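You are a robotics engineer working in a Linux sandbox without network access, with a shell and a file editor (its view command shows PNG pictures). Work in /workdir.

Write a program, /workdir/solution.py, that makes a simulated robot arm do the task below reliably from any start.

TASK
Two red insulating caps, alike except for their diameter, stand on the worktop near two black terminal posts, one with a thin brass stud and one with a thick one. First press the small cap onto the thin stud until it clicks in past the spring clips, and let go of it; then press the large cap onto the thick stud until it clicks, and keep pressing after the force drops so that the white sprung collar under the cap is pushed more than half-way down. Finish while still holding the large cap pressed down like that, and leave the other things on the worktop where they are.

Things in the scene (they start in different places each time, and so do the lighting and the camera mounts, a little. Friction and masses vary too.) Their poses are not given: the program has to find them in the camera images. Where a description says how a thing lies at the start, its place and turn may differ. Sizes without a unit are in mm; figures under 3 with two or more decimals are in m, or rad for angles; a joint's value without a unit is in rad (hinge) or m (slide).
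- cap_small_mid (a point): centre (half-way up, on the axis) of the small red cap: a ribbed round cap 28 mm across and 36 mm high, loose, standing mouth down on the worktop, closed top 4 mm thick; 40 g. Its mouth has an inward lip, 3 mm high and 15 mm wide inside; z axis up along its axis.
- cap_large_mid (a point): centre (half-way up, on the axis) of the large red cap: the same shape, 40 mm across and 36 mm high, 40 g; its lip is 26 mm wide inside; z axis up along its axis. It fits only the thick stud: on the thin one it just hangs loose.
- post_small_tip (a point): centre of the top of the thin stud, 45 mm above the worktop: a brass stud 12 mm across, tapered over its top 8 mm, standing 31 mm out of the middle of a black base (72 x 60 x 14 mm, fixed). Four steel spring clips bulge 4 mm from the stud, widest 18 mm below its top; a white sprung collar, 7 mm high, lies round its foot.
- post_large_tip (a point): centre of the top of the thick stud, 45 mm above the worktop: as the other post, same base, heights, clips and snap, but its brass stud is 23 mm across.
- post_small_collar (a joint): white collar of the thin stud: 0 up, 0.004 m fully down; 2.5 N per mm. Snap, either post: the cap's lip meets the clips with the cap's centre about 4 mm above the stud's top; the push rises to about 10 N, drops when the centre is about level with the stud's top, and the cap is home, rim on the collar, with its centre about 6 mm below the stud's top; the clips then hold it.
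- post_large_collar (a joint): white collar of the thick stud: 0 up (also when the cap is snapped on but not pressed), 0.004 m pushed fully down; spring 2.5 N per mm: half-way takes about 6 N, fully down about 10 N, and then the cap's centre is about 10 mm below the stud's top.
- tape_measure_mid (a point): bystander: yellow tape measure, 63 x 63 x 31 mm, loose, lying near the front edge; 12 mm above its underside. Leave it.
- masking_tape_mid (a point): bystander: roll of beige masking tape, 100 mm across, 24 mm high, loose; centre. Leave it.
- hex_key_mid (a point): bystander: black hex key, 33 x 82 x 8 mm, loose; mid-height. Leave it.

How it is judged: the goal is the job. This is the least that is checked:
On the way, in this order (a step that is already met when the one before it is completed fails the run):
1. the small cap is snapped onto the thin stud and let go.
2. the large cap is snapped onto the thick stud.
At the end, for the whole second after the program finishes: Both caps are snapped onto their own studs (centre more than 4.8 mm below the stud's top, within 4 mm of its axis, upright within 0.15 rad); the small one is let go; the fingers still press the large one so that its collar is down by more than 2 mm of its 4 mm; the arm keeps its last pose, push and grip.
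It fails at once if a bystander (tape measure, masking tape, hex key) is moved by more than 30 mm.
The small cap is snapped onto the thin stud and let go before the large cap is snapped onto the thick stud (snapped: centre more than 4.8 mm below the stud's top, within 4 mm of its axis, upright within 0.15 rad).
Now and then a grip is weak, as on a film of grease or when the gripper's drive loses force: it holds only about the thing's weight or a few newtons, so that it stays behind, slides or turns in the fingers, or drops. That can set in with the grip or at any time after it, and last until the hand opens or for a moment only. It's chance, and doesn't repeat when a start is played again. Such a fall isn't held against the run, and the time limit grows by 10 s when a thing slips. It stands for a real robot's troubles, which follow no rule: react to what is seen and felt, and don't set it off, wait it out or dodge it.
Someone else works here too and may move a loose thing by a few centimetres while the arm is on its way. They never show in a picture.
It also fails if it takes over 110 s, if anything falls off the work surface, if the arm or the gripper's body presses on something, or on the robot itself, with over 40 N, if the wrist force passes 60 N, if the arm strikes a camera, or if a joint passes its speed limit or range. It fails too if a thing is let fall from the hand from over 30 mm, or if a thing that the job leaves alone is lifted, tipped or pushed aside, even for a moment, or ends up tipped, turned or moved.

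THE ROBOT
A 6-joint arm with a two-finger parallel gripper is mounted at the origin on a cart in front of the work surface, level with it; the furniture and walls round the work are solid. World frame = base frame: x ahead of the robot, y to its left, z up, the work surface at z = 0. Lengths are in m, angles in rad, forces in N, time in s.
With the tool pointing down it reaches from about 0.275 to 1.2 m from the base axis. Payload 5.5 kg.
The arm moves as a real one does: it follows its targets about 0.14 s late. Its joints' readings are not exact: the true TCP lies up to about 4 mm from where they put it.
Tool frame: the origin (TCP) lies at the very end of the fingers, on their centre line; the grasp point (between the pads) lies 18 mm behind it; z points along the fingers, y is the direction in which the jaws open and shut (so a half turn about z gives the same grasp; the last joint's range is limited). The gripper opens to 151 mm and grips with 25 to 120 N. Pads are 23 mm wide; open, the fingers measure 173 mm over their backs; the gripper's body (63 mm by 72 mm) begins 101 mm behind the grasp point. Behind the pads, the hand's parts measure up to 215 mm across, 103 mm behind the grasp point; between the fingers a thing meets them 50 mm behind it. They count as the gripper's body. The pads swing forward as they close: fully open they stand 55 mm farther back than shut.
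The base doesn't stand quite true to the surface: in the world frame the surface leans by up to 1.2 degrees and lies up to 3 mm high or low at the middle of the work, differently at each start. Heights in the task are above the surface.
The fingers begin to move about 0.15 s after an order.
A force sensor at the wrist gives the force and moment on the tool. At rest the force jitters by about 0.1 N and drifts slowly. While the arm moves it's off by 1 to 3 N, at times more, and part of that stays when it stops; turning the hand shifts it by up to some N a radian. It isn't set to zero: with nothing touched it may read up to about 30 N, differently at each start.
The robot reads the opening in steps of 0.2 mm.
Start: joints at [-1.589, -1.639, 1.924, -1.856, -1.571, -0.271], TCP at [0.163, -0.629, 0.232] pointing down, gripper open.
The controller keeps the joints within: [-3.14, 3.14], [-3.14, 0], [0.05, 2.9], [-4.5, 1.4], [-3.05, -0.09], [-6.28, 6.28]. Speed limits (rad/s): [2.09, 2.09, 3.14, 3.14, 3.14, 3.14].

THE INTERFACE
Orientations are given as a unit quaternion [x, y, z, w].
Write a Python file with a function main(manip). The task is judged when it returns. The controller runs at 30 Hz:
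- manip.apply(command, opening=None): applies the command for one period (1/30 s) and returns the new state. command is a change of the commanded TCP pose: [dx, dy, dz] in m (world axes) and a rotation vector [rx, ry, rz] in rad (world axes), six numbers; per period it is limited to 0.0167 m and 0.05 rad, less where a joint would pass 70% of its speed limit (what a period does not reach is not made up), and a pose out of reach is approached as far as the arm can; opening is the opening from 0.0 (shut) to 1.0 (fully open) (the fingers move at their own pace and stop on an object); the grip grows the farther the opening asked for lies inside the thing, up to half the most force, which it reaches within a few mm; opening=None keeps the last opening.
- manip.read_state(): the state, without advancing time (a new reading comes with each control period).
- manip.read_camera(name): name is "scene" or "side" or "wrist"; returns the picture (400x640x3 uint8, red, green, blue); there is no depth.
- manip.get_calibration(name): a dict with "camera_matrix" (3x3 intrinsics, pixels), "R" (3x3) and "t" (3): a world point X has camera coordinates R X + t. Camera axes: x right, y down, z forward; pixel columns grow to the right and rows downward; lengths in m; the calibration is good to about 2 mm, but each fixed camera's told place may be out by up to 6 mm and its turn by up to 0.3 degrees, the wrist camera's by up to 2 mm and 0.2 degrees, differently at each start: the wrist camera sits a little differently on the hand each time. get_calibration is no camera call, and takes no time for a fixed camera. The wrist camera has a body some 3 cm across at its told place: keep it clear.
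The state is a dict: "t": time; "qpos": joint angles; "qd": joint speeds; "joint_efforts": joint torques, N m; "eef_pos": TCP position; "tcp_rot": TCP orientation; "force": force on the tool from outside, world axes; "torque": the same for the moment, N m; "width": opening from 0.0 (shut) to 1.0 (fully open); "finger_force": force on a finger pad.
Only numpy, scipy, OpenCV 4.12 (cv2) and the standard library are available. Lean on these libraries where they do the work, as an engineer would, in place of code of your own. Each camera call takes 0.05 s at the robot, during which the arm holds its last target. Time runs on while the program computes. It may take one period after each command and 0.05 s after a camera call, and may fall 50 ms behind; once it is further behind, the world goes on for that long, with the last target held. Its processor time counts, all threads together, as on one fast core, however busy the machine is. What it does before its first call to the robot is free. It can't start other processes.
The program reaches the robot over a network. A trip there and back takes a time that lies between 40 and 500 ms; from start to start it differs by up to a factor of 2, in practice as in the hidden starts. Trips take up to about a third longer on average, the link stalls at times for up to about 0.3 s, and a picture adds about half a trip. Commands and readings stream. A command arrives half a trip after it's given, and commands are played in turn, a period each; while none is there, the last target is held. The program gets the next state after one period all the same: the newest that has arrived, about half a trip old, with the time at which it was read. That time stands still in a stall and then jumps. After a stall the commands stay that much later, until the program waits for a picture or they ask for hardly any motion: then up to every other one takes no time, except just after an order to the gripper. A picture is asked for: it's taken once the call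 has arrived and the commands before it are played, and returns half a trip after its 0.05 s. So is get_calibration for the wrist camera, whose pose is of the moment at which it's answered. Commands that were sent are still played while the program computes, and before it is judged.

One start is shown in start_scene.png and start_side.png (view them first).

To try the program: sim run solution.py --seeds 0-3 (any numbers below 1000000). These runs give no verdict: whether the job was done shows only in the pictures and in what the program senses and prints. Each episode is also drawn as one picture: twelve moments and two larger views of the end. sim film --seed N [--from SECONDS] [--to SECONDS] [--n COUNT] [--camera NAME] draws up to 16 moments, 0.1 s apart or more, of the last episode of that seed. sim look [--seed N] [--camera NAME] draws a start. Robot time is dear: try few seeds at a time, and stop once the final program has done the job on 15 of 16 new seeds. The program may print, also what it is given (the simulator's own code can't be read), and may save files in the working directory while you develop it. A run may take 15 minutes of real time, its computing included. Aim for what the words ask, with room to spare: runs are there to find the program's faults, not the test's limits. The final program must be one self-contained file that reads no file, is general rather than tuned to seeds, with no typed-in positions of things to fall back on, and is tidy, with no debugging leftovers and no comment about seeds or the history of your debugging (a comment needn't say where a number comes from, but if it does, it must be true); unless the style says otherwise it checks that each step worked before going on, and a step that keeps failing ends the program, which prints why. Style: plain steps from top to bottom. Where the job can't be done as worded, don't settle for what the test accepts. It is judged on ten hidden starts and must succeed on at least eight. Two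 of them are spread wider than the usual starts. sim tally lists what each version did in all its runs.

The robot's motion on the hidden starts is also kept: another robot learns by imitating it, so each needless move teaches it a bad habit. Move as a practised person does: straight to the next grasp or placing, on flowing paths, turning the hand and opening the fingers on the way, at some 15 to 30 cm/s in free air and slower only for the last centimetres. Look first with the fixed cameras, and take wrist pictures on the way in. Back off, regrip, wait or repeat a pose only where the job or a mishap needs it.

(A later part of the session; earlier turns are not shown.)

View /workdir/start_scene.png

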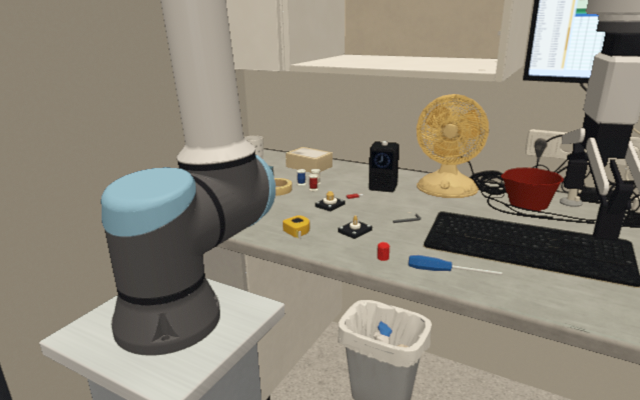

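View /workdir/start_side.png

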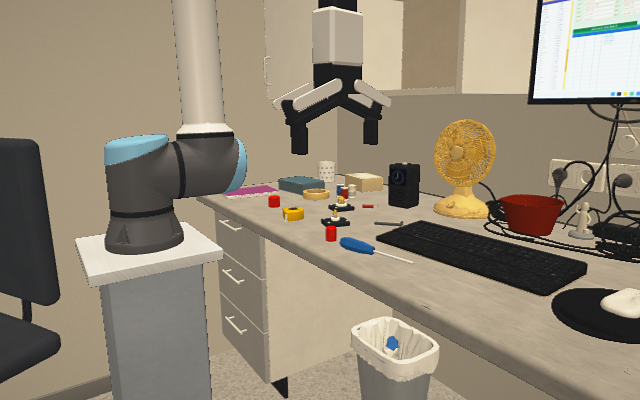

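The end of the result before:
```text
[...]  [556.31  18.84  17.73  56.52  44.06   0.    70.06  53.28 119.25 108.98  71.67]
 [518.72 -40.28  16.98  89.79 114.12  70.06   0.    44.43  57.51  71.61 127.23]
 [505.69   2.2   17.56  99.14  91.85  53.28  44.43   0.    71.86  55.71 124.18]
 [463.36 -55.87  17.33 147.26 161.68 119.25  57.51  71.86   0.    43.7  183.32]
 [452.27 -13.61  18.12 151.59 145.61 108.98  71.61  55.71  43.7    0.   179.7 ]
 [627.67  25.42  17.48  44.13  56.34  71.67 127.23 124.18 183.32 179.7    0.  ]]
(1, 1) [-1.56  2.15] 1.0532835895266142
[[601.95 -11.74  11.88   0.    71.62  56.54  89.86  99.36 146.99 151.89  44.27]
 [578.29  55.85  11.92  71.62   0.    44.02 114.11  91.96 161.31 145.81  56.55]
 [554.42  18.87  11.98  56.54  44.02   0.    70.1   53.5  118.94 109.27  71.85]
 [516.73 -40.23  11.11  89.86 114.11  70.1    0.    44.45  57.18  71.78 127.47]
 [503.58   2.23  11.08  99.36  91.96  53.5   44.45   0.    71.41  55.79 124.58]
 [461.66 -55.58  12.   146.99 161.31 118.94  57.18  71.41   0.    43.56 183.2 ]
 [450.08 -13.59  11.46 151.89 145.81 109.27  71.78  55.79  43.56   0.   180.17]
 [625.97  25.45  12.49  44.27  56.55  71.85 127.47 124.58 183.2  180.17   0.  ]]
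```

```bash
cd /workdir; mkdir -p L; time (for s in $(seq 0 47); do for c in side scene; do f=$(sim look --seed $s --camera $c | awk '{print $2}'); mv $f L/${c}_$s.png; done; done); python3 -c "
import cv2,numpy as np
a=[cv2.resize(cv2.imread(f'L/side_{i}.png')[160:270,215:425],None,fx=2.25,fy=2.25,interpolation=cv2.INTER_CUBIC) for i in range(12,44)]
cv2.imwrite('m.png',np.vstack([np.hstack(a[i:i+4]) for i in range(0,32,4)]))"
```

View /workdir/m.png

```text

real	2m39.699s
user	0m3.451s
sys	0m0.804s
```

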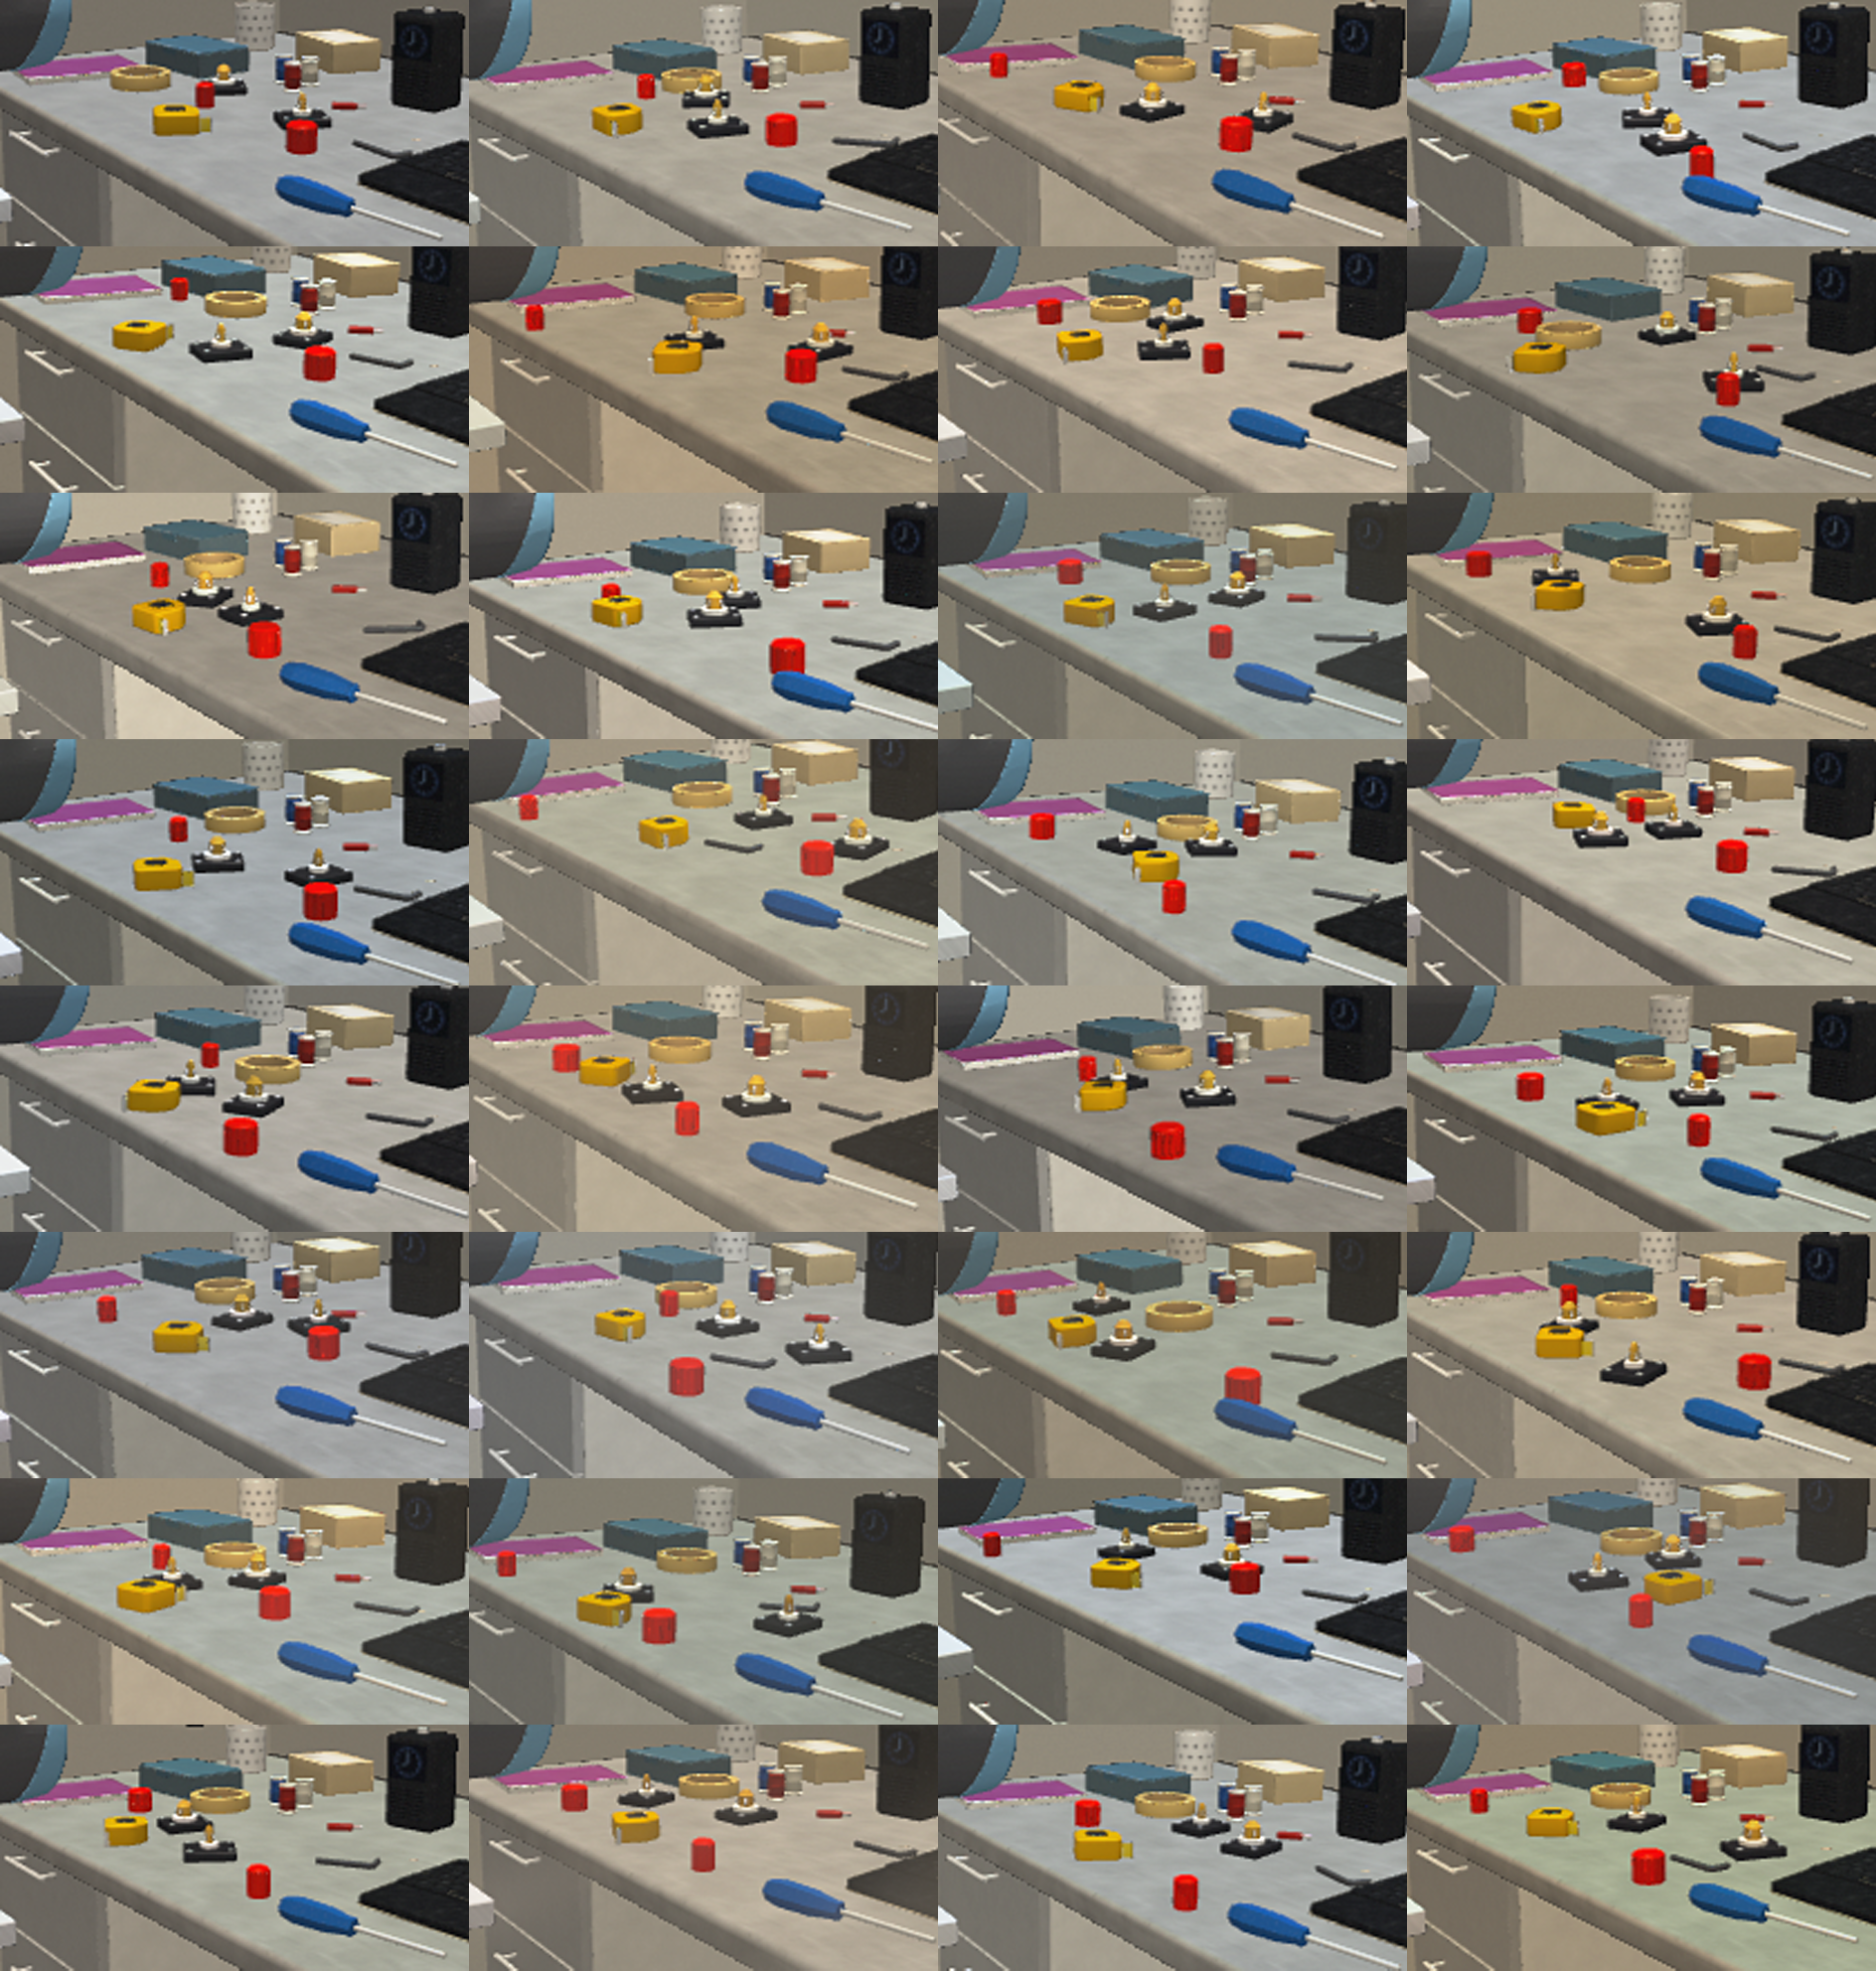

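```bash
cd /workdir; cat > part1.py <<'E'
"""Snap the small red cap onto the thin stud, then the large one onto the thick stud and hold it down.

The fixed cameras give rough places.  One wrist picture on the way to each cap and one on the way to
each post give exact ones; the second shows the held cap too, so camera and joint errors cancel.
The press is steered by the wrist force.  Lengths are in m, forces in N, angles in rad.
"""
import itertools
from dataclasses import dataclass

import cv2
import numpy as np
from scipy import ndimage
from scipy.optimize import least_squares
from scipy.spatial.transform import Rotation, Slerp

UP = np.array([0.0, 0.0, 1.0])


@dataclass(frozen=True)
class Size:
    name: str
    radius: float       # of the cap, and about that of its post's collar


SMALL, LARGE = Size("small", 0.014), Size("large", 0.020)
CAP_HALF = 0.018        # half a cap's height
CAP_CHAMFER = 0.0025    # round its closed end
STUD_TOP = 0.045        # heights above the worktop
COLLAR_TOP = 0.021
SCREW_TOP = 0.0155
SCREWS = np.array([[0.028, 0.022], [-0.028, 0.022], [-0.028, -0.022], [0.028, -0.022]])   # on a post's base


class Failure(Exception):
    """A step cannot be done; the program ends."""


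def unit(v):
    return v / max(np.linalg.norm(v), 1e-9)


def flat(v):
    return np.array([v[0], v[1], 0.0])


def at_height(p, z):
    return np.array([p[0], p[1], z])


def apart(p, q):
    """Horizontal distance."""
    return np.hypot(p[0] - q[0], p[1] - q[1])


def heading(yaw):
    return np.array([np.cos(yaw), np.sin(yaw), 0.0])


# ---------------------------------------------------------------- pictures

class View:
    """A picture with its camera's intrinsics K, rotation R (world to camera) and place."""

    def __init__(self, image, K, R, place):
        black = np.percentile(image[::4, ::4].max(axis=2), 0.5)
        self.rgb = np.maximum(image.astype(np.float32) - np.float32(black), 0)
        self.K, self.R, self.place = K, R, place

    def project(self, points):
        p = (points - self.place) @ (self.K @ self.R).T
        return p[..., :2] / p[..., 2:]

    def on_level(self, pixels, z):
        """Where the pixels' rays meet the height z."""
        pixels = np.asarray(pixels, float)
        rays = np.concatenate([pixels, np.ones_like(pixels[..., :1])], -1) @ np.linalg.inv(self.K).T @ self.R
        return self.place + rays * (z - self.place[2]) / rays[..., 2:]

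    def pixel_size(self, point):
        return (point - self.place) @ self.R[2] / self.K[0, 0]

    def sample(self, channel, points):
        """The values of a picture-sized array at world points; 0 outside the picture."""
        uv = self.project(points)
        return ndimage.map_coordinates(channel, [uv[..., 1], uv[..., 0]], order=1)

    def redness(self):
        r, g, b = cv2.split(self.rgb)
        return r - np.maximum(g, b)

    def red_blobs(self, least_area):
        """Outlines of the patches of pure red."""
        mask = self.redness() > np.maximum(0.55 * self.rgb[..., 0], 25)
        outlines, _ = cv2.findContours(mask.astype(np.uint8), cv2.RETR_EXTERNAL, cv2.CHAIN_APPROX_NONE)
        return [o[:, 0] for o in outlines if cv2.contourArea(o) >= least_area]


def within_reach(points):
    return (points[..., 0] > 0.25) & (np.hypot(points[..., 0], points[..., 1]) < 0.95)


def spot_caps(view):
    """Cap-like things in a distant view: (score, centre, width)."""
    found = []
    redness = view.redness()
    for outline in view.red_blobs(10):
        x, y, w, h = cv2.boundingRect(outline)
        far_rim = view.on_level([x + (w - 1) / 2, y - 0.5], 2 * CAP_HALF)
        centre = at_height(far_rim - 0.014 * unit(flat(far_rim - view.place)), CAP_HALF)
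        box = np.s_[y:y + h, max(x - 2, 0):x + w + 2]
        strength = np.percentile(redness[y:y + h, x:x + w], 70)
        columns = redness[box].max(axis=0)
        width = np.clip(columns / np.median(columns[2:-2]), 0, 1).sum() * view.pixel_size(centre)
        height = h * view.pixel_size(centre)
        core = redness[box] >= strength
        purity = np.median(redness[box][core] / np.maximum(view.rgb[box][..., 0][core], 1))
        if within_reach(centre) and 0.018 < width < 0.062 and 0.35 * width < height < 0.065:
            found.append((purity * strength / 255, centre, width))
    return found


def spot_posts(view):
    """Brass over white over black in a distant view: (score, stud top, stoutness)."""
    r, g, b = cv2.split(view.rgb)
    level = np.median(g[::4, ::4])
    brass = np.clip(((g - b) / (g + 10) - 0.2) / 0.3, 0, 1) * (g > 0.5 * r) * (g > 0.4 * level)
    white = np.clip((np.minimum(g, 1.2 * b) / level - 0.8) / 0.7, 0, 1)
    dark = np.clip((0.75 - np.maximum(r, b) / level) / 0.3, 0, 1)
    studs = view.on_level(np.argwhere(brass > 0.3)[:, ::-1], 0.036)
    feet = studs[within_reach(studs)] * [1, 1, 0]
    near = view.place * [1, 1, 0] - feet
    near /= np.linalg.norm(near, axis=1, keepdims=True)
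    axes = np.stack([near, np.cross(UP, near), np.broadcast_to(UP, near.shape)], axis=1)

    def mean(channel, offsets_mm):      # offsets: towards the camera, sideways, up
        return view.sample(channel, feet[:, None] + 0.001 * np.array(offsets_mm) @ axes).mean(axis=1)

    def ring(radius, z, angles):
        return [(radius * np.cos(a), radius * np.sin(a), z) for a in np.radians(angles)]

    scores = (mean(brass, [(0, s, z) for s in (-3, 0, 3) for z in (33, 37, 41)])
              * mean(white, ring(12, 20, [-90, -60, -30, 0, 30, 60, 90]))
              * mean(dark, ring(27, 11, [-100, -80, -60, 60, 80, 100]) + ring(31, 7, [-60, -30, 0, 30, 60])))
    stoutness = (mean(brass, [(0, s, z) for s in (-9, -6, 6, 9) for z in (30, 35)])
                 + mean(white, ring(17, 20, [-90, -70, 70, 90]) + ring(20, 20, [-90, -70, 70, 90])))
    found = []
    pixels = view.project(feet)
    while len(found) < 3 and scores.size and scores.max() > 0.06:
        i = scores.argmax()
        found.append((scores[i], at_height(feet[i], STUD_TOP), stoutness[i]))
        scores = scores * (np.linalg.norm(pixels - pixels[i], axis=1) * view.pixel_size(feet[i]) > 0.018)
    return found


def merge_sightings(views, spot):
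    """Pair what the two fixed cameras see: (score, place, size measure), best first."""
    first, second = (spot(view) for view in views)
    pairs = sorted((apart(a[1], b[1]), i, j) for i, a in enumerate(first) for j, b in enumerate(second))
    merged = []
    for distance, i, j in pairs:
        if distance < 0.08 and first[i] and second[j]:
            # A low camera tells a thing's bearing much better than its distance.
            rays = [unit(seen[1] - view.place)[:2] for seen, view in zip((first[i], second[j]), views)]
            a, b = (np.eye(2) - np.outer(ray, ray) for ray in rays)
            xy = np.linalg.solve(a + b, a @ first[i][1][:2] + b @ second[j][1][:2])
            score = 1.1 * max(first[i][0], second[j][0])
            merged.append((score, at_height(xy, first[i][1][2]), (first[i][2] + second[j][2]) / 2))
            first[i] = second[j] = None
    return sorted(merged + [seen for seen in first + second if seen], key=lambda seen: -seen[0])


@dataclass
class Cap:
    centre: np.ndarray
    axis: np.ndarray    # from the mouth to the closed end
    misfit: float       # of its outline, in pixels


ANGLES = np.linspace(0, 2 * np.pi, 72, endpoint=False)
CIRCLE = np.column_stack([np.cos(ANGLES), np.sin(ANGLES)])


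def sharp_outline(view, outline):
    """Some 60 points of a red outline, each moved to where the redness has fallen by half."""
    along = ndimage.gaussian_filter1d(outline.astype(float), 3, axis=0, order=1, mode="wrap")
    normals = along[:, ::-1] * [-1, 1] / np.maximum(np.linalg.norm(along, axis=1, keepdims=True), 1e-6)
    every = max(len(outline) // 60, 1)
    points, normals = outline[::every], normals[::every]
    steps = np.arange(-2.75, 3.5, 0.5)
    uv = points[:, None] + steps[:, None] * normals[:, None]
    profile = ndimage.map_coordinates(view.redness(), [uv[..., 1], uv[..., 0]], order=1)
    inside = (profile - profile[:, -1:]) / np.maximum(profile[:, :1] - profile[:, -1:], 1)
    return points + (0.5 * np.clip(inside, 0, 1).sum(axis=1, keepdims=True) - 3) * normals


def outline_errors(view, points, size, centre, axis):
    """How far, in pixels, each point lies outside the silhouette of a cap with this pose."""
    across = unit(np.cross(axis, np.eye(3)[np.abs(axis).argmin()]))
    circle = CIRCLE[::2] @ np.array([across, np.cross(axis, across)])
    rings = [(size.radius, -CAP_HALF), (size.radius, CAP_HALF - CAP_CHAMFER), (size.radius - CAP_CHAMFER, CAP_HALF)]
    corners = view.project(np.vstack([centre + z * axis + r * circle for r, z in rings]))
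    return (points @ CIRCLE.T - (corners @ CIRCLE.T).max(axis=0)).max(axis=1)


def fit_cap(view, points, size, centre, axis, height_slack=0.004, turn_about=()):
    """Fit a cap to an outline, from a guess; it may turn about the given axes only."""
    turns = np.reshape(turn_about, (-1, 3))

    def pose(x):
        return centre + 0.001 * x[:3], Rotation.from_rotvec(0.05 * x[3:] @ turns).apply(axis)

    def errors(x):
        return np.append(outline_errors(view, points, size, *pose(x)), 0.001 * x[2] / height_slack)

    fit = least_squares(errors, np.zeros(3 + len(turns)), loss="soft_l1", f_scale=0.5, x_scale=5, ftol=1e-3, max_nfev=20)
    return Cap(*pose(fit.x), np.abs(fit.fun[:-1]).mean())


def find_posts(view):
    """Posts in a wrist picture, from the screws and the collar on their black bases: (size, stud top)."""
    grey = view.rgb.max(axis=2)
    light = (grey > 0.65 * np.median(grey[:200:4, ::4])).astype(np.uint8)
    _, _, stats, pixels = cv2.connectedComponentsWithStats(light, connectivity=4)
    places = view.on_level(pixels, SCREW_TOP)
    x, y, w, h, area = stats.T
    whole = (x > 0) & (y > 0) & (x + w < grey.shape[1]) & (area > 0.65 * w * h) & (np.abs(w - h) < 0.25 * w + 1)
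    across = 2 * np.sqrt(area / np.pi) * view.pixel_size(places)
    screws = np.flatnonzero(whole & (across > 0.0065) & (across < 0.0115))
    posts = []
    for collar in np.flatnonzero(whole & (across > 0.023) & (across < 0.048)):
        middle = view.on_level(pixels[collar], COLLAR_TOP)
        mine = [i for i in screws if abs(apart(places[i], middle) - np.hypot(*SCREWS[0])) < 0.006]
        if not 3 <= len(mine) <= 4:
            continue
        # The screw pattern's apparent scale gives the base's true height.
        seen = places[mine, 0] + 1j * places[mine, 1]
        fits = []
        for order in itertools.permutations(SCREWS @ [1, 1j], len(mine)):
            model = np.column_stack([np.ones(len(mine)), order])
            solution = np.linalg.lstsq(model, seen, rcond=None)[0]
            fits.append((np.abs(model @ solution - seen).max(), solution))
        misfit, (centre, scale) = min(fits, key=lambda fit: fit[0])
        if misfit < 0.001 and abs(abs(scale) - 1) < 0.07:
            base = view.place + (np.array([centre.real, centre.imag, SCREW_TOP]) - view.place) / abs(scale)
            size = SMALL if across[collar] / abs(scale) < SMALL.radius + LARGE.radius else LARGE
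            posts.append((size, base + (STUD_TOP - SCREW_TOP) * UP))
    return posts

E
cat > t1.py <<'E'
from part1 import *
import pickle,glob,time
np.set_printoptions(precision=3,suppress=True,linewidth=200)
o=pickle.load(open(glob.glob('d/p0*')[0],'rb'))
sift=cv2.SIFT_create()
def view(n,s):
    im=cv2.imread(f'L/{n}_{s}.png')[...,::-1].copy();ref,c=o[n]
    m=np.zeros((400,640),np.uint8);m[90:300,270:560]=1
    k0,d0=sift.detectAndCompute(ref,m);k1,d1=sift.detectAndCompute(im,None)
    M=[a for a,b in cv2.BFMatcher().knnMatch(d0,d1,k=2) if a.distance<.8*b.distance]
    A,_=cv2.estimateAffinePartial2D(np.float32([k0[a.queryIdx].pt for a in M]),np.float32([k1[a.trainIdx].pt for a in M]))
    return View(im,np.vstack([A,[0,0,1]])@c['camera_matrix'],c['R'],-c['R'].T@c['t'])
T=[]
for s in range(48):
    vs=[view(n,s) for n in ('side','scene')];t=time.time()
    C=merge_sightings(vs,spot_caps);P=merge_sightings(vs,spot_posts)
    f=lambda L,k:' '.join('%.2f(%d,%d)%.1f'%(a,b[0]*1000,b[1]*1000,c*k) for a,b,c in L)
    print(s,f(C,1000),' | ',f(P,1))
    im=cv2.resize(vs[0].rgb[...,::-1].astype(np.uint8)[170:250,250:400],None,fx=2.1,fy=2.1,interpolation=cv2.INTER_CUBIC)
    for L in (C,P):
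        for l,x in zip('sL',sorted(L[:2],key=lambda x:x[2])):
            u=(vs[0].project(x[1])-[250,170])*2.1;cv2.putText(im,l,(int(u[0])-4,int(u[1])-8),0,.5,(0,255,0),2)
    T.append(im)
print(time.time()-t)
cv2.imwrite('m.png',np.vstack([np.hstack(T[i:i+6]) for i in range(0,48,6)]))
log,pics=pickle.load(open('d/p1.pkl','rb'))
for tag,im,c,s,_ in pics:
    if tag in('sc','si'):continue
    v=View(im,c['camera_matrix'],c['R'],-c['R'].T@c['t'])
    print(tag,[(a.name,b*1000) for a,b in find_posts(v)])
    for ol in v.red_blobs(400):
        t=time.time();pts=sharp_outline(v,ol);z=.018 if s['finger_force']<1 or abs(pts[:,0].mean()-340)>30 else s['eef_pos'][2]+.004
        c,sz=min([(fit_cap(v,pts,sz,v.on_level(pts.mean(0),z),UP,1),sz) for sz in (SMALL,LARGE)],key=lambda c:c[0].misfit)
        print('   ',sz.name,c.centre*1000,(c.centre-s['eef_pos'])*1000,round(c.misfit,2),round(time.time()-t,3))
E
python3 t1.py
```

View /workdir/m.png

```text
0 0.53(420,-270)38.9 0.49(454,285)28.4 0.26(716,99)27.2  |  1.04(485,-24)1.4 0.60(596,27)0.6 0.42(708,-371)1.4
1 0.81(390,-250)27.0 0.72(497,344)43.4 0.36(729,107)27.3 0.33(647,-74)35.2  |  0.99(450,2)1.1 0.67(596,3)0.2 0.28(581,55)1.4 0.11(409,52)0.9
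2 0.63(428,-244)26.2 0.56(563,247)39.2 0.31(724,103)26.7  |  1.08(485,-168)1.2 0.74(590,23)0.5 0.31(568,74)1.7
3 0.53(413,-191)37.9 0.48(474,158)26.4 0.29(708,93)26.6  |  0.82(524,89)1.4 0.63(511,-72)0.2 0.39(700,-367)1.3
4 0.42(562,-214)26.2 0.40(430,262)39.0 0.22(713,96)27.0  |  1.03(526,-129)1.5 0.72(579,1)0.5 0.41(549,44)1.6
5 0.69(544,-135)37.8 0.59(520,244)26.7 0.35(718,100)28.3  |  1.05(624,9)1.3 0.88(505,23)0.6 0.56(563,28)1.6
6 0.53(423,-132)25.7 0.47(377,308)36.9 0.27(720,101)27.0  |  1.09(562,-199)1.3 0.79(453,-2)0.2 0.33(703,-380)1.2
7 0.63(407,96)26.3 0.53(440,-148)39.1 0.23(650,-73)35.3 0.22(721,102)26.5  |  0.95(482,37)1.5 0.92(601,-157)0.4 0.50(708,-365)1.5
8 0.39(410,-210)38.2 0.35(430,263)29.7 0.19(719,100)29.5  |  1.07(558,-148)1.4 0.73(553,167)1.3 0.45(519,-111)1.6 0.17(818,225)1.4 0.16(797,159)0.7
9 0.40(371,-282)25.8 0.34(490,323)39.3 0.28(719,100)26.6  |  1.06(617,132)1.4 0.97(495,-40)0.4 0.45(710,-380)1.6
10 0.40(501,257)41.3 0.36(380,-278)28.3 0.22(730,109)28.7  |  0.92(549,-77)1.0 0.57(644,157)0.3 0.18(719,-365)0.9
11 0.48(337,-312)27.2 0.38(443,142)38.3 0.31(708,95)26.6  |  1.01(479,-109)1.2 0.73(416,-15)0.2 0.24(438,-63)1.1 0.10(434,18)0.8
12 0.47(512,-195)38.0 0.46(540,80)25.8 0.22(728,117)28.6  |  0.59(622,156)1.1 0.48(599,-84)0.5 0.30(699,-379)1.2
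13 0.69(543,-178)39.1 0.65(546,179)26.8 0.32(721,101)26.6  |  1.00(597,76)1.1 0.79(511,-80)0.2 0.29(709,-366)1.2 0.13(576,131)0.9
14 0.77(505,-201)39.9 0.70(419,333)29.5 0.35(716,101)27.7  |  1.04(501,-15)1.3 0.55(603,-129)0.2 0.22(705,-362)0.8
15 0.70(428,-287)26.8 0.65(574,269)40.1 0.34(720,104)26.4  |  0.98(481,-159)1.2 0.62(532,-25)0.3 0.24(765,-427)1.6
16 0.55(511,-201)38.0 0.50(592,298)28.0 0.30(721,99)25.0  |  0.92(589,-54)1.1 0.80(455,-57)0.2 0.30(701,-372)1.1
17 0.72(540,-199)39.6 0.66(436,361)29.9 0.41(686,-73)31.3 0.32(794,166)28.7 0.30(726,99)25.8  |  0.87(645,-115)1.2 0.70(532,33)0.2 0.22(730,-344)0.9
18 0.54(503,-131)25.9 0.49(474,291)40.6 0.31(721,100)27.2  |  1.00(608,117)1.4 0.86(499,-17)0.5 0.30(705,-371)1.1
19 0.62(495,-233)27.9 0.56(496,283)41.0 0.32(719,101)26.3  |  1.03(639,93)1.1 0.59(549,-176)0.3 0.26(708,-373)1.0
20 0.85(439,-223)39.0 0.72(533,194)28.5 0.41(734,108)25.9  |  0.95(516,39)0.8 0.82(519,-78)0.2 0.19(553,62)1.0
21 0.73(441,-273)38.3 0.66(436,141)27.7 0.34(718,98)25.8  |  1.01(508,-28)1.1 0.53(594,52)0.3 0.32(714,-347)1.3 0.15(564,99)1.0
22 0.33(490,285)39.5 0.32(431,-230)25.8 0.17(716,96)29.7  |  0.99(621,-1)1.2 0.89(487,-16)0.2 0.45(709,-367)1.5 0.08(794,156)0.6
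23 0.55(490,-266)27.2 0.51(407,310)40.8 0.29(720,101)28.6  |  1.08(534,-156)1.5 0.43(490,205)0.5 0.37(707,-356)1.2 0.11(806,161)0.7 0.11(815,219)1.0
24 0.51(464,-270)37.5 0.46(514,149)25.3 0.26(720,102)25.7  |  1.00(487,-8)1.1 0.81(555,-149)0.1 0.26(766,-427)1.8
25 0.57(531,-245)39.6 0.55(352,236)28.2 0.31(722,101)27.8  |  0.88(626,-210)1.2 0.87(626,-2)0.1 0.38(581,29)1.4
26 0.76(380,-204)27.2 0.68(412,248)38.4 0.34(719,103)26.5  |  0.97(598,43)1.4 0.78(492,118)0.5 0.45(555,95)1.0 0.13(570,91)0.7
27 0.68(544,-189)39.0 0.66(594,116)28.5 0.31(715,96)26.3  |  1.07(468,12)1.3 0.89(591,11)0.7 0.36(706,-378)1.4 0.30(457,65)1.3
28 0.58(369,-238)37.4 0.49(586,184)26.0 0.30(657,-83)33.6 0.24(718,99)27.4  |  0.91(488,-92)1.3 0.42(471,43)0.5 0.32(546,-93)1.5 0.20(516,18)1.2
29 0.65(378,-204)27.2 0.59(418,194)42.8 0.33(716,97)27.6 0.32(641,-79)35.4  |  1.05(514,-158)1.1 0.76(432,-36)0.2 0.22(713,-357)1.1
30 0.78(361,-256)39.2 0.72(502,194)28.2 0.35(717,101)25.2  |  0.96(548,-76)1.0 0.59(503,88)0.1 0.18(550,97)1.2
31 0.63(388,104)36.8 0.62(472,-202)25.7 0.28(717,101)28.1  |  1.08(606,-14)1.5 0.64(484,17)0.1 0.54(707,-374)1.5 0.48(711,-403)1.4 0.07(804,163)0.6
32 0.47(547,-194)38.5 0.44(423,178)27.0 0.27(721,104)26.8  |  0.95(565,19)1.3 0.70(627,-82)0.3 0.42(524,49)1.6
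33 0.42(541,104)27.2 0.41(356,-243)37.6 0.18(722,99)24.6  |  0.98(557,-27)1.3 0.71(578,-207)0.2 0.20(522,9)1.0
34 0.44(441,-294)37.8 0.40(395,232)27.5 0.21(715,94)27.0  |  1.05(438,-43)1.3 0.80(537,187)0.8 0.48(502,-37)1.6
35 0.60(550,-256)40.6 0.57(702,444)30.3 0.31(835,229)30.7 0.29(735,113)26.5  |  0.94(450,-145)0.2 0.54(574,221)1.6 0.46(495,106)0.6 0.28(427,-72)1.0 0.09(554,93)1.1
36 0.55(496,-154)38.2 0.55(520,192)27.6 0.32(718,97)25.4  |  0.98(579,8)1.2 0.65(467,57)0.4 0.51(516,31)1.5 0.06(589,69)0.8
37 0.50(380,-164)38.4 0.47(378,305)28.3 0.25(616,-146)33.6 0.19(712,94)26.1  |  0.98(452,40)1.2 0.79(555,-197)0.3 0.52(710,-370)1.6
38 0.44(529,-143)37.9 0.39(356,327)27.6 0.26(710,97)28.0  |  0.87(586,-54)1.4 0.73(527,179)1.0 0.48(704,-376)1.4 0.45(709,-395)1.4 0.14(581,111)1.3
39 0.41(406,326)40.1 0.41(399,-203)26.5 0.18(718,99)27.6  |  0.94(610,20)1.2 0.73(464,-7)0.3 0.22(758,-432)1.5 0.07(579,71)0.4
40 0.63(411,-245)26.2 0.59(543,290)40.1 0.29(720,101)26.4 0.27(646,-75)34.3  |  1.00(521,98)1.5 0.75(464,-60)0.1 0.44(570,99)1.0
41 0.45(425,236)40.7 0.42(394,-184)26.5 0.23(715,99)27.6  |  0.97(584,2)1.2 0.93(538,208)1.0 0.45(552,43)1.7
42 0.68(372,-258)26.7 0.62(502,218)39.6 0.32(715,101)26.7  |  0.98(595,-90)1.0 0.70(616,54)0.2 0.39(603,79)1.5
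43 0.69(402,-216)38.8 0.63(411,292)28.2 0.34(718,98)27.2  |  1.04(580,-197)1.1 0.91(549,28)0.8 0.51(518,63)2.0
44 0.44(408,-113)26.1 0.39(520,272)39.5 0.30(725,106)28.6  |  1.00(623,-118)1.3 0.88(548,-28)0.5 0.34(709,-373)1.2
45 0.70(513,-168)38.3 0.64(572,272)28.5 0.34(734,103)27.2  |  0.96(529,55)1.1 0.46(484,153)0.4 0.21(567,28)1.4
46 0.45(391,337)41.5 0.42(408,-240)26.0 0.22(714,96)26.6  |  1.06(566,-192)1.0 0.90(580,-11)0.2 0.53(552,27)1.6
47 0.45(461,-181)38.2 0.41(458,245)26.3 0.26(722,101)26.7 0.23(648,-75)34.9  |  0.98(587,-76)1.1 0.37(710,-385)1.4 0.34(466,137)1.0
0.024286985397338867
start []
    small [ 452.628 -171.754  -65.192] [ 290.06   457.606 -297.205] 2.59 0.016
capL []
    large [ 418.978 -271.252    8.753] [ -1.022   3.754 -91.251] 0.23 0.013
over [('small', array([591.997,  22.587,  48.829])), ('large', array([485.775, -26.569,  48.294]))]
    large [ 422.428 -279.749    6.914] [ -57.572 -279.741 -193.085] 0.14 0.016
    small [443.216 282.272   6.126] [ -36.784  282.279 -193.872] 0.16 0.014
postL [('large', array([485.07 , -26.411,  48.049]))]
capS []
    small [449.267 272.097  12.181] [ -0.731  -7.898 -87.817] 0.19 0.013
capS2 []
    small [449.518 272.269  15.537] [ -0.496   0.063 -34.469] 0.24 0.013
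capS3 []
    small [449.562 272.367  17.614] [0.236 0.191 3.609] 0.25 0.013
held []
    small [449.491 271.269  16.196] [-0.467 -1.029  1.671] 0.51 0.01
lifted []
    small [448.799 271.128  86.399] [-0.516 -1.05   1.446] 0.54 0.013
pS1 [('small', array([593.369,  22.201,  48.196]))]
    small [559.527  88.97   86.621] [-0.425 -1.038  1.664] 0.54 0.013
pS2 [('small', array([592.13 ,  21.969,  48.483]))]
    small [549.714  15.987  87.325] [-0.252 -1.032  2.362] 0.63 0.014
pS3 []
    small [586.683  15.954  86.942] [-0.25  -1.057  1.99 ] 0.56 0.013
    small [ 733.686 -100.239 -294.167] [ 146.752 -117.25  -379.119] 2.62 0.016
pS4 [('small', array([590.957,  22.02 ,  48.72 ]))]
    large [ 411.02  -289.434   -6.41 ] [-108.944 -239.451  -91.375] 3.34 0.012
    small [519.754 -50.893  87.397] [-0.21  -0.911  2.432] 0.67 0.011
```

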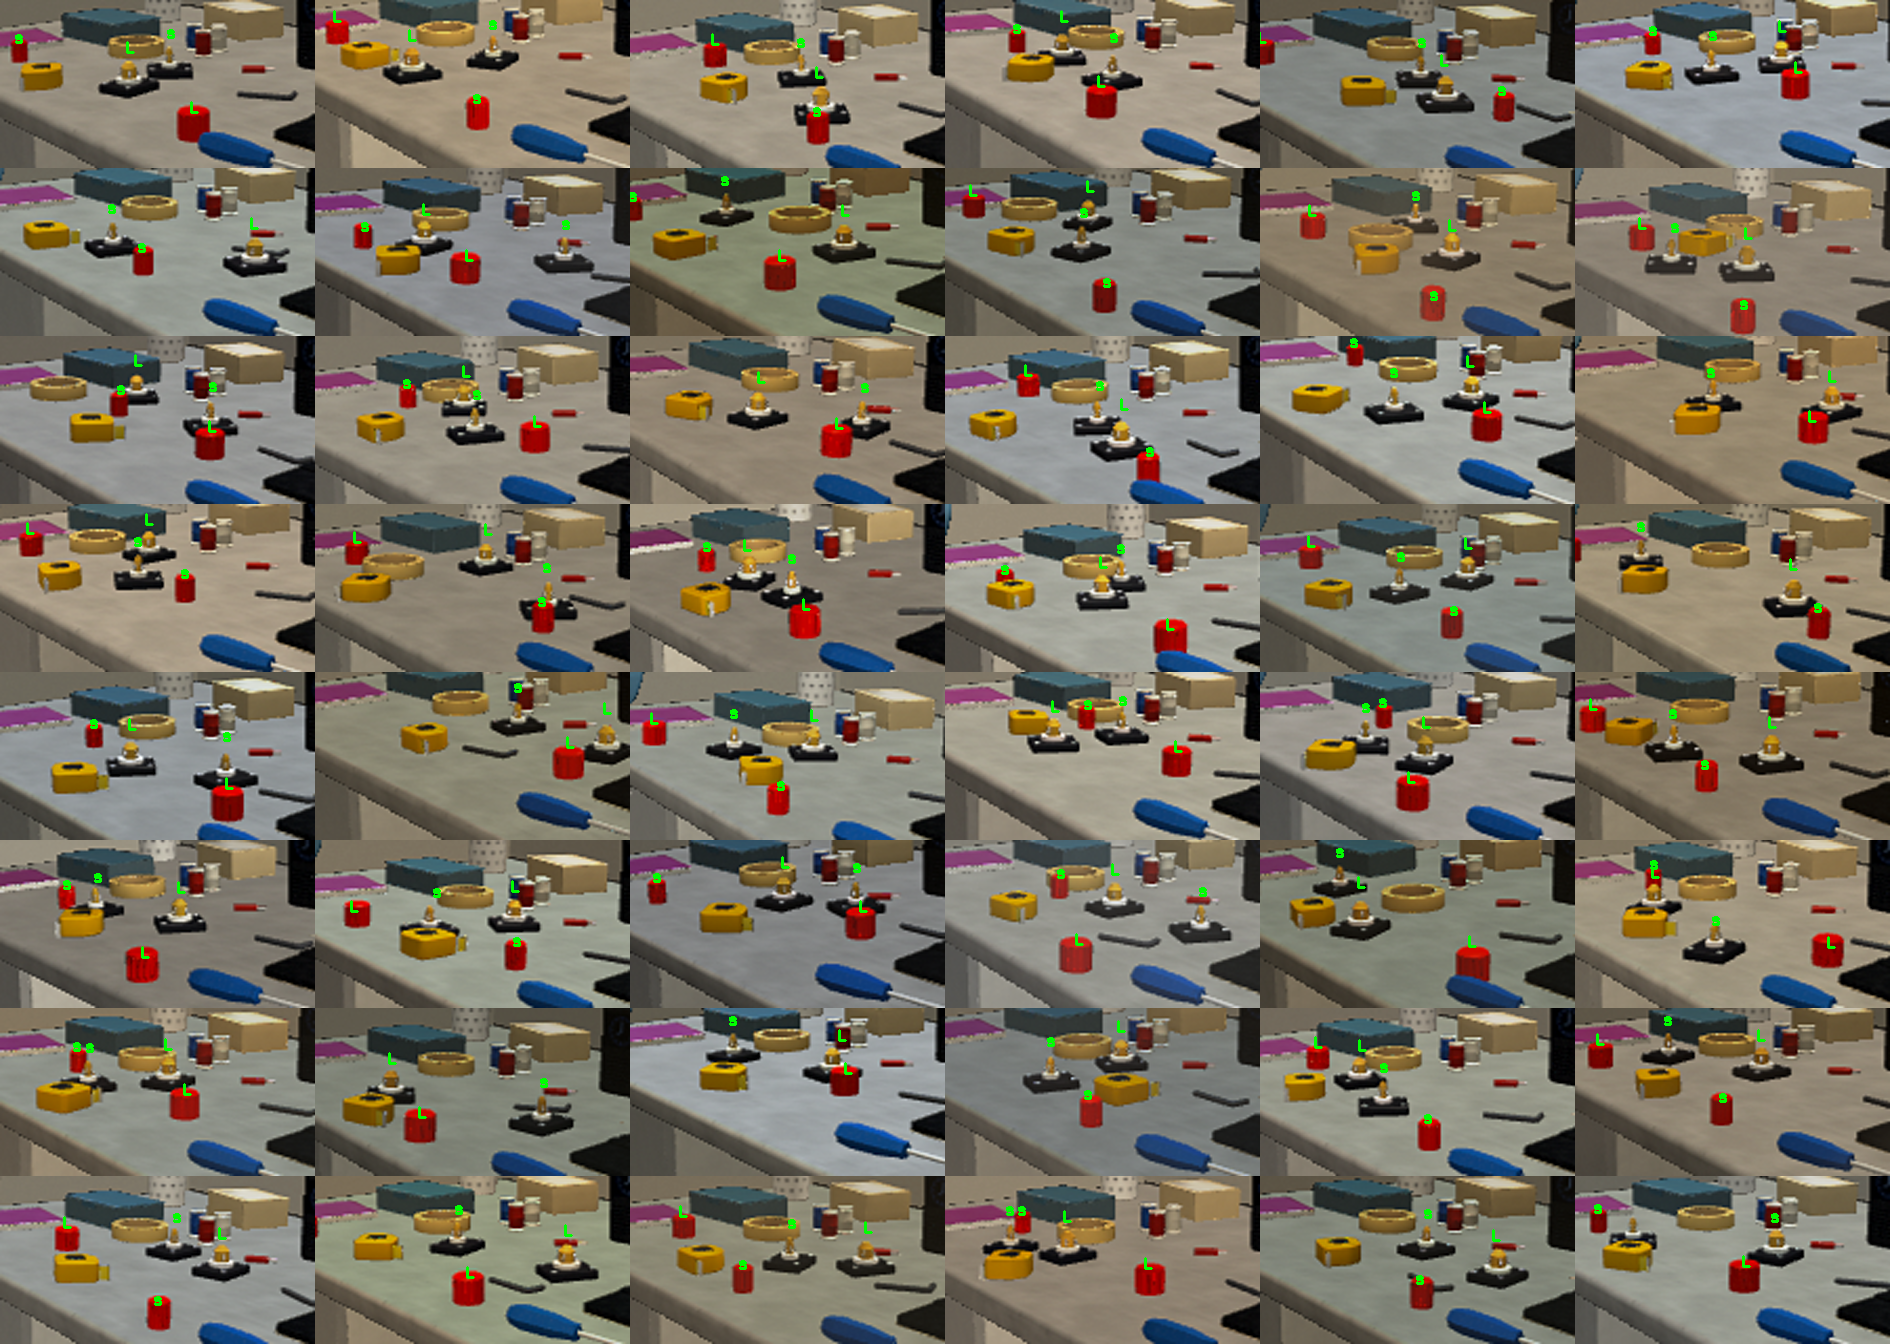

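```bash
cd /workdir; python3 - <<'E'
s=open('part1.py').read()
s=s.replace("""    white = np.clip((np.minimum(g, 1.2 * b) / level - 0.8) / 0.7, 0, 1)
""","""    white = np.clip((np.minimum(g, 1.2 * b) / level - 0.8) / 0.7, 0, 1) * (1 - brass)
""")
s=s.replace("""              * mean(dark, ring(27, 11, [-100, -80, -60, 60, 80, 100]) + ring(31, 7, [-60, -30, 0, 30, 60])))
""","""              * mean(dark, ring(27, 11, [-100, -80, -60, 60, 80, 100]) + ring(31, 7, [-60, -30, 0, 30, 60]))
              * (1 - mean(brass, [(0, s, z) for s in (-30, -22, 22, 30) for z in (18, 24, 30)]))
              * (1 - mean(dark, ring(58, 0, [-90, -60, -30, 0, 30, 60, 90]))))
""")
a=s.index('def sharp_outline');b=s.index('def outline_errors')
s=s[:a]+'''def sharp_outline(view, outline):
    """Sub-pixel points of a red outline, left out where it borders on something dark, such as a finger."""
    along = ndimage.gaussian_filter1d(outline.astype(float), 3, axis=0, order=1, mode="wrap")
    normals = along[:, ::-1] * [-1, 1] / np.maximum(np.linalg.norm(along, axis=1, keepdims=True), 1e-6)
    points, normals = outline[::2], normals[::2]
    uv = points[:, None] + np.arange(-2.25, 4, 0.5)[:, None] * normals[:, None]
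    green = ndimage.map_coordinates(view.rgb[..., 1], [uv[..., 1], uv[..., 0]], order=1)
    clear = green[:, -1] - green[:, 0] > 35
    light = green[clear] ** GAM
    inside = np.clip((light[:, -1:] - light) / (light[:, -1:] - light[:, :1]), 0, 1)
    return points[clear] + (0.5 * inside.sum(axis=1, keepdims=True) - 2.5) * normals[clear]


'''+s[b:]
open('part1.py','w').write(s+'GAM=2.2\n')
E
python3 t1.py | cut -d'|' -f2; sed -i 's/GAM=2.2/GAM=1/' part1.py; python3 t1.py | tail -28
```

```text
  1.01(485,-24)1.4 0.56(596,27)0.6 0.12(563,63)1.4
  0.99(450,2)1.1 0.66(596,3)0.2 0.16(572,41)1.0
  1.08(485,-168)1.2 0.72(594,24)0.3 0.20(550,46)1.0
  0.78(521,87)1.3 0.63(511,-72)0.2 0.24(534,26)1.4
  1.03(526,-129)1.5 0.71(579,1)0.5 0.23(549,44)1.6
  1.05(624,9)1.3 0.86(505,23)0.6 0.34(554,14)1.3
  1.09(562,-199)1.3 0.79(453,-2)0.2 0.12(782,-419)1.8
  0.92(601,-157)0.4 0.87(485,39)1.6 0.32(523,26)1.3
  1.05(558,-148)1.3 0.64(553,167)1.3 0.31(519,-111)1.6 0.15(797,159)0.7 0.15(818,225)1.4
  1.04(617,132)1.4 0.97(495,-40)0.4 0.18(486,107)2.0
  0.92(549,-77)1.0 0.52(644,157)0.3
  1.01(479,-109)1.2 0.73(416,-15)0.2 0.19(431,-75)0.6
  0.54(612,145)1.3 0.47(599,-84)0.5 0.13(783,-418)1.8
  1.00(597,76)1.1 0.79(511,-80)0.2 0.23(554,113)1.1
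  1.03(501,-15)1.3 0.55(602,-130)0.1 0.07(790,-419)1.3
  0.98(481,-159)1.2 0.62(532,-25)0.3 0.10(775,-420)1.6
  0.91(589,-54)1.1 0.80(455,-57)0.2 0.15(782,-418)1.9
  0.86(645,-115)1.2 0.60(532,33)0.2 0.18(612,73)1.0
  1.00(608,117)1.4 0.84(499,-17)0.5 0.15(776,-423)1.9
  1.03(639,93)1.1 0.59(549,-176)0.3 0.09(794,-418)1.4
  0.82(519,-78)0.2 0.64(525,43)1.2 0.06(588,55)0.9
  1.01(508,-28)1.1 0.53(594,52)0.3 0.11(788,-422)1.5 0.09(567,94)0.9
  0.99(621,-1)1.2 0.89(487,-16)0.2 0.25(559,17)1.4 0.08(794,156)0.6
  1.08(534,-156)1.5 0.42(490,205)0.5 0.12(795,-418)1.6 0.11(806,161)0.7 0.10(815,219)1.0
  0.98(487,-8)1.1 0.76(555,-149)0.1 0.15(768,-429)1.8
  0.88(626,-210)1.2 0.87(626,-2)0.1 0.21(572,16)1.4
  0.89(599,42)1.2 0.70(492,118)0.5 0.34(555,95)1.0 0.09(570,91)0.7
  1.07(469,11)1.0 0.73(591,11)0.7 0.30(399,5)1.0 0.22(457,65)1.3
  0.91(488,-92)1.3 0.42(471,43)0.5 0.18(546,-93)1.5 0.16(516,18)1.2
  1.05(514,-158)1.1 0.73(432,-36)0.2 0.14(370,-37)1.3
  0.96(548,-76)1.0 0.53(503,88)0.1 0.13(548,74)1.1
  1.07(606,-14)1.5 0.62(473,15)0.5 0.22(556,21)1.3 0.07(804,163)0.6
  0.95(560,16)1.0 0.70(627,-82)0.3 0.27(521,51)1.5
  0.98(559,-28)1.1 0.71(578,-207)0.2 0.14(519,10)1.0
  1.03(438,-43)1.3 0.75(537,187)0.8 0.24(469,-105)1.6
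  0.94(450,-145)0.2 0.54(574,221)1.6 0.36(495,106)0.6 0.19(427,-72)1.0 0.06(548,86)0.7
  0.81(579,8)1.2 0.58(467,57)0.4 0.37(513,14)1.1
  0.84(452,40)1.2 0.78(555,-197)0.3 0.18(519,60)1.3
  0.95(564,-59)1.3 0.68(527,179)1.0 0.14(555,101)1.3
  0.90(610,20)1.2 0.69(464,-7)0.3 0.11(520,-16)0.8
  0.88(518,93)1.0 0.75(464,-60)0.1 0.25(554,63)1.6
  0.97(584,2)1.2 0.90(538,208)1.0 0.33(555,41)1.6
  0.98(595,-90)1.0 0.63(616,54)0.2 0.23(603,79)1.5
  1.03(580,-197)1.1 0.71(549,28)0.8 0.36(512,47)1.4
  1.00(623,-118)1.3 0.86(548,-28)0.5 0.17(518,13)1.1
  0.78(526,53)1.0 0.33(484,153)0.4 0.12(570,26)1.4
  1.04(566,-192)1.0 0.90(580,-11)0.2 0.31(552,27)1.6
  0.98(587,-76)1.1 0.34(466,137)1.0 0.12(791,-422)1.5
0.02966618537902832
start []
    small [ 400.222 -286.482   43.282] [ 237.654  342.878 -188.731] 0.85 0.015
capL []
    large [ 421.354 -271.081   17.346] [  1.354   3.925 -82.658] 0.22 0.013
over [('small', array([591.997,  22.587,  48.829])), ('large', array([485.775, -26.569,  48.294]))]
    large [ 426.451 -271.57    18.432] [ -53.549 -271.562 -181.566] 0.17 0.015
    small [447.899 271.688  22.152] [ -32.101  271.696 -177.847] 0.17 0.01
postL [('large', array([485.07 , -26.411,  48.049]))]
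capS []
    small [452.512 272.807  23.907] [  2.514  -7.187 -76.091] 0.23 0.013
capS2 []
    small [452.103 272.603  23.275] [  2.089   0.397 -26.73 ] 0.27 0.016
capS3 []
    small [451.69  272.667  23.034] [2.364 0.491 9.029] 0.31 0.01
held []
    small [451.751 271.868  21.939] [ 1.794 -0.43   7.414] 0.32 0.015
lifted []
    small [451.121 271.746  92.32 ] [ 1.806 -0.432  7.367] 0.32 0.015
pS1 [('small', array([593.369,  22.201,  48.196]))]
    small [561.771  89.592  92.335] [ 1.818 -0.416  7.378] 0.32 0.014
pS2 [('small', array([592.13 ,  21.969,  48.483]))]
    small [551.835  16.621  92.449] [ 1.869 -0.399  7.486] 0.54 0.014
pS3 []
    large [563.241  12.655  25.709] [-23.692  -4.355 -59.243] 0.38 0.015
    large [ 740.558  -98.151 -288.234] [ 153.625 -115.162 -373.186] 1.52 0.02
pS4 [('small', array([590.957,  22.02 ,  48.72 ]))]
    large [ 424.958 -272.624   17.485] [ -95.006 -222.642  -67.48 ] 0.16 0.013
    small [521.948 -50.23   92.778] [ 1.984 -0.247  7.813] 0.38 0.014
start []
    small [ 404.918 -277.965   34.395] [ 242.35   351.395 -197.619] 0.81 0.018
capL []
    large [ 419.569 -271.25    10.845] [ -0.431   3.756 -89.159] 0.21 0.012
over [('small', array([591.997,  22.587,  48.829])), ('large', array([485.775, -26.569,  48.294]))]
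    large [ 423.116 -278.476    8.642] [ -56.884 -278.468 -191.357] 0.14 0.016
    small [444.078 280.298   8.972] [ -35.922  280.305 -191.026] 0.11 0.013
postL [('large', array([485.07 , -26.411,  48.049]))]
capS []
    small [450.147 272.254  15.351] [  0.149  -7.741 -84.647] 0.21 0.012
capS2 []
    small [450.127 272.323  17.357] [  0.113   0.118 -32.648] 0.24 0.014
capS3 []
    small [450.002 272.434  18.715] [0.676 0.258 4.71 ] 0.29 0.01
held []
    small [450.161 271.643  17.827] [ 0.204 -0.655  3.302] 0.3 0.014
lifted []
    small [449.527 271.523  88.212] [ 0.212 -0.655  3.259] 0.3 0.014
pS1 [('small', array([593.369,  22.201,  48.196]))]
    small [560.189  89.366  88.256] [ 0.237 -0.642  3.299] 0.3 0.014
pS2 [('small', array([592.13 ,  21.969,  48.483]))]
    small [550.226  16.406  88.293] [ 0.259 -0.614  3.33 ] 0.47 0.015
pS3 []
    small [587.206  16.194  88.274] [ 0.272 -0.817  3.322] 0.32 0.018
    large [ 741.712 -101.434 -301.698] [ 154.779 -118.445 -386.649] 1.55 0.021
pS4 [('small', array([590.957,  22.02 ,  48.72 ]))]
    large [ 421.397 -277.301   11.638] [ -98.567 -227.318  -73.327] 0.15 0.018
    small [520.389 -50.453  88.801] [ 0.425 -0.47   3.836] 0.32 0.011
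```

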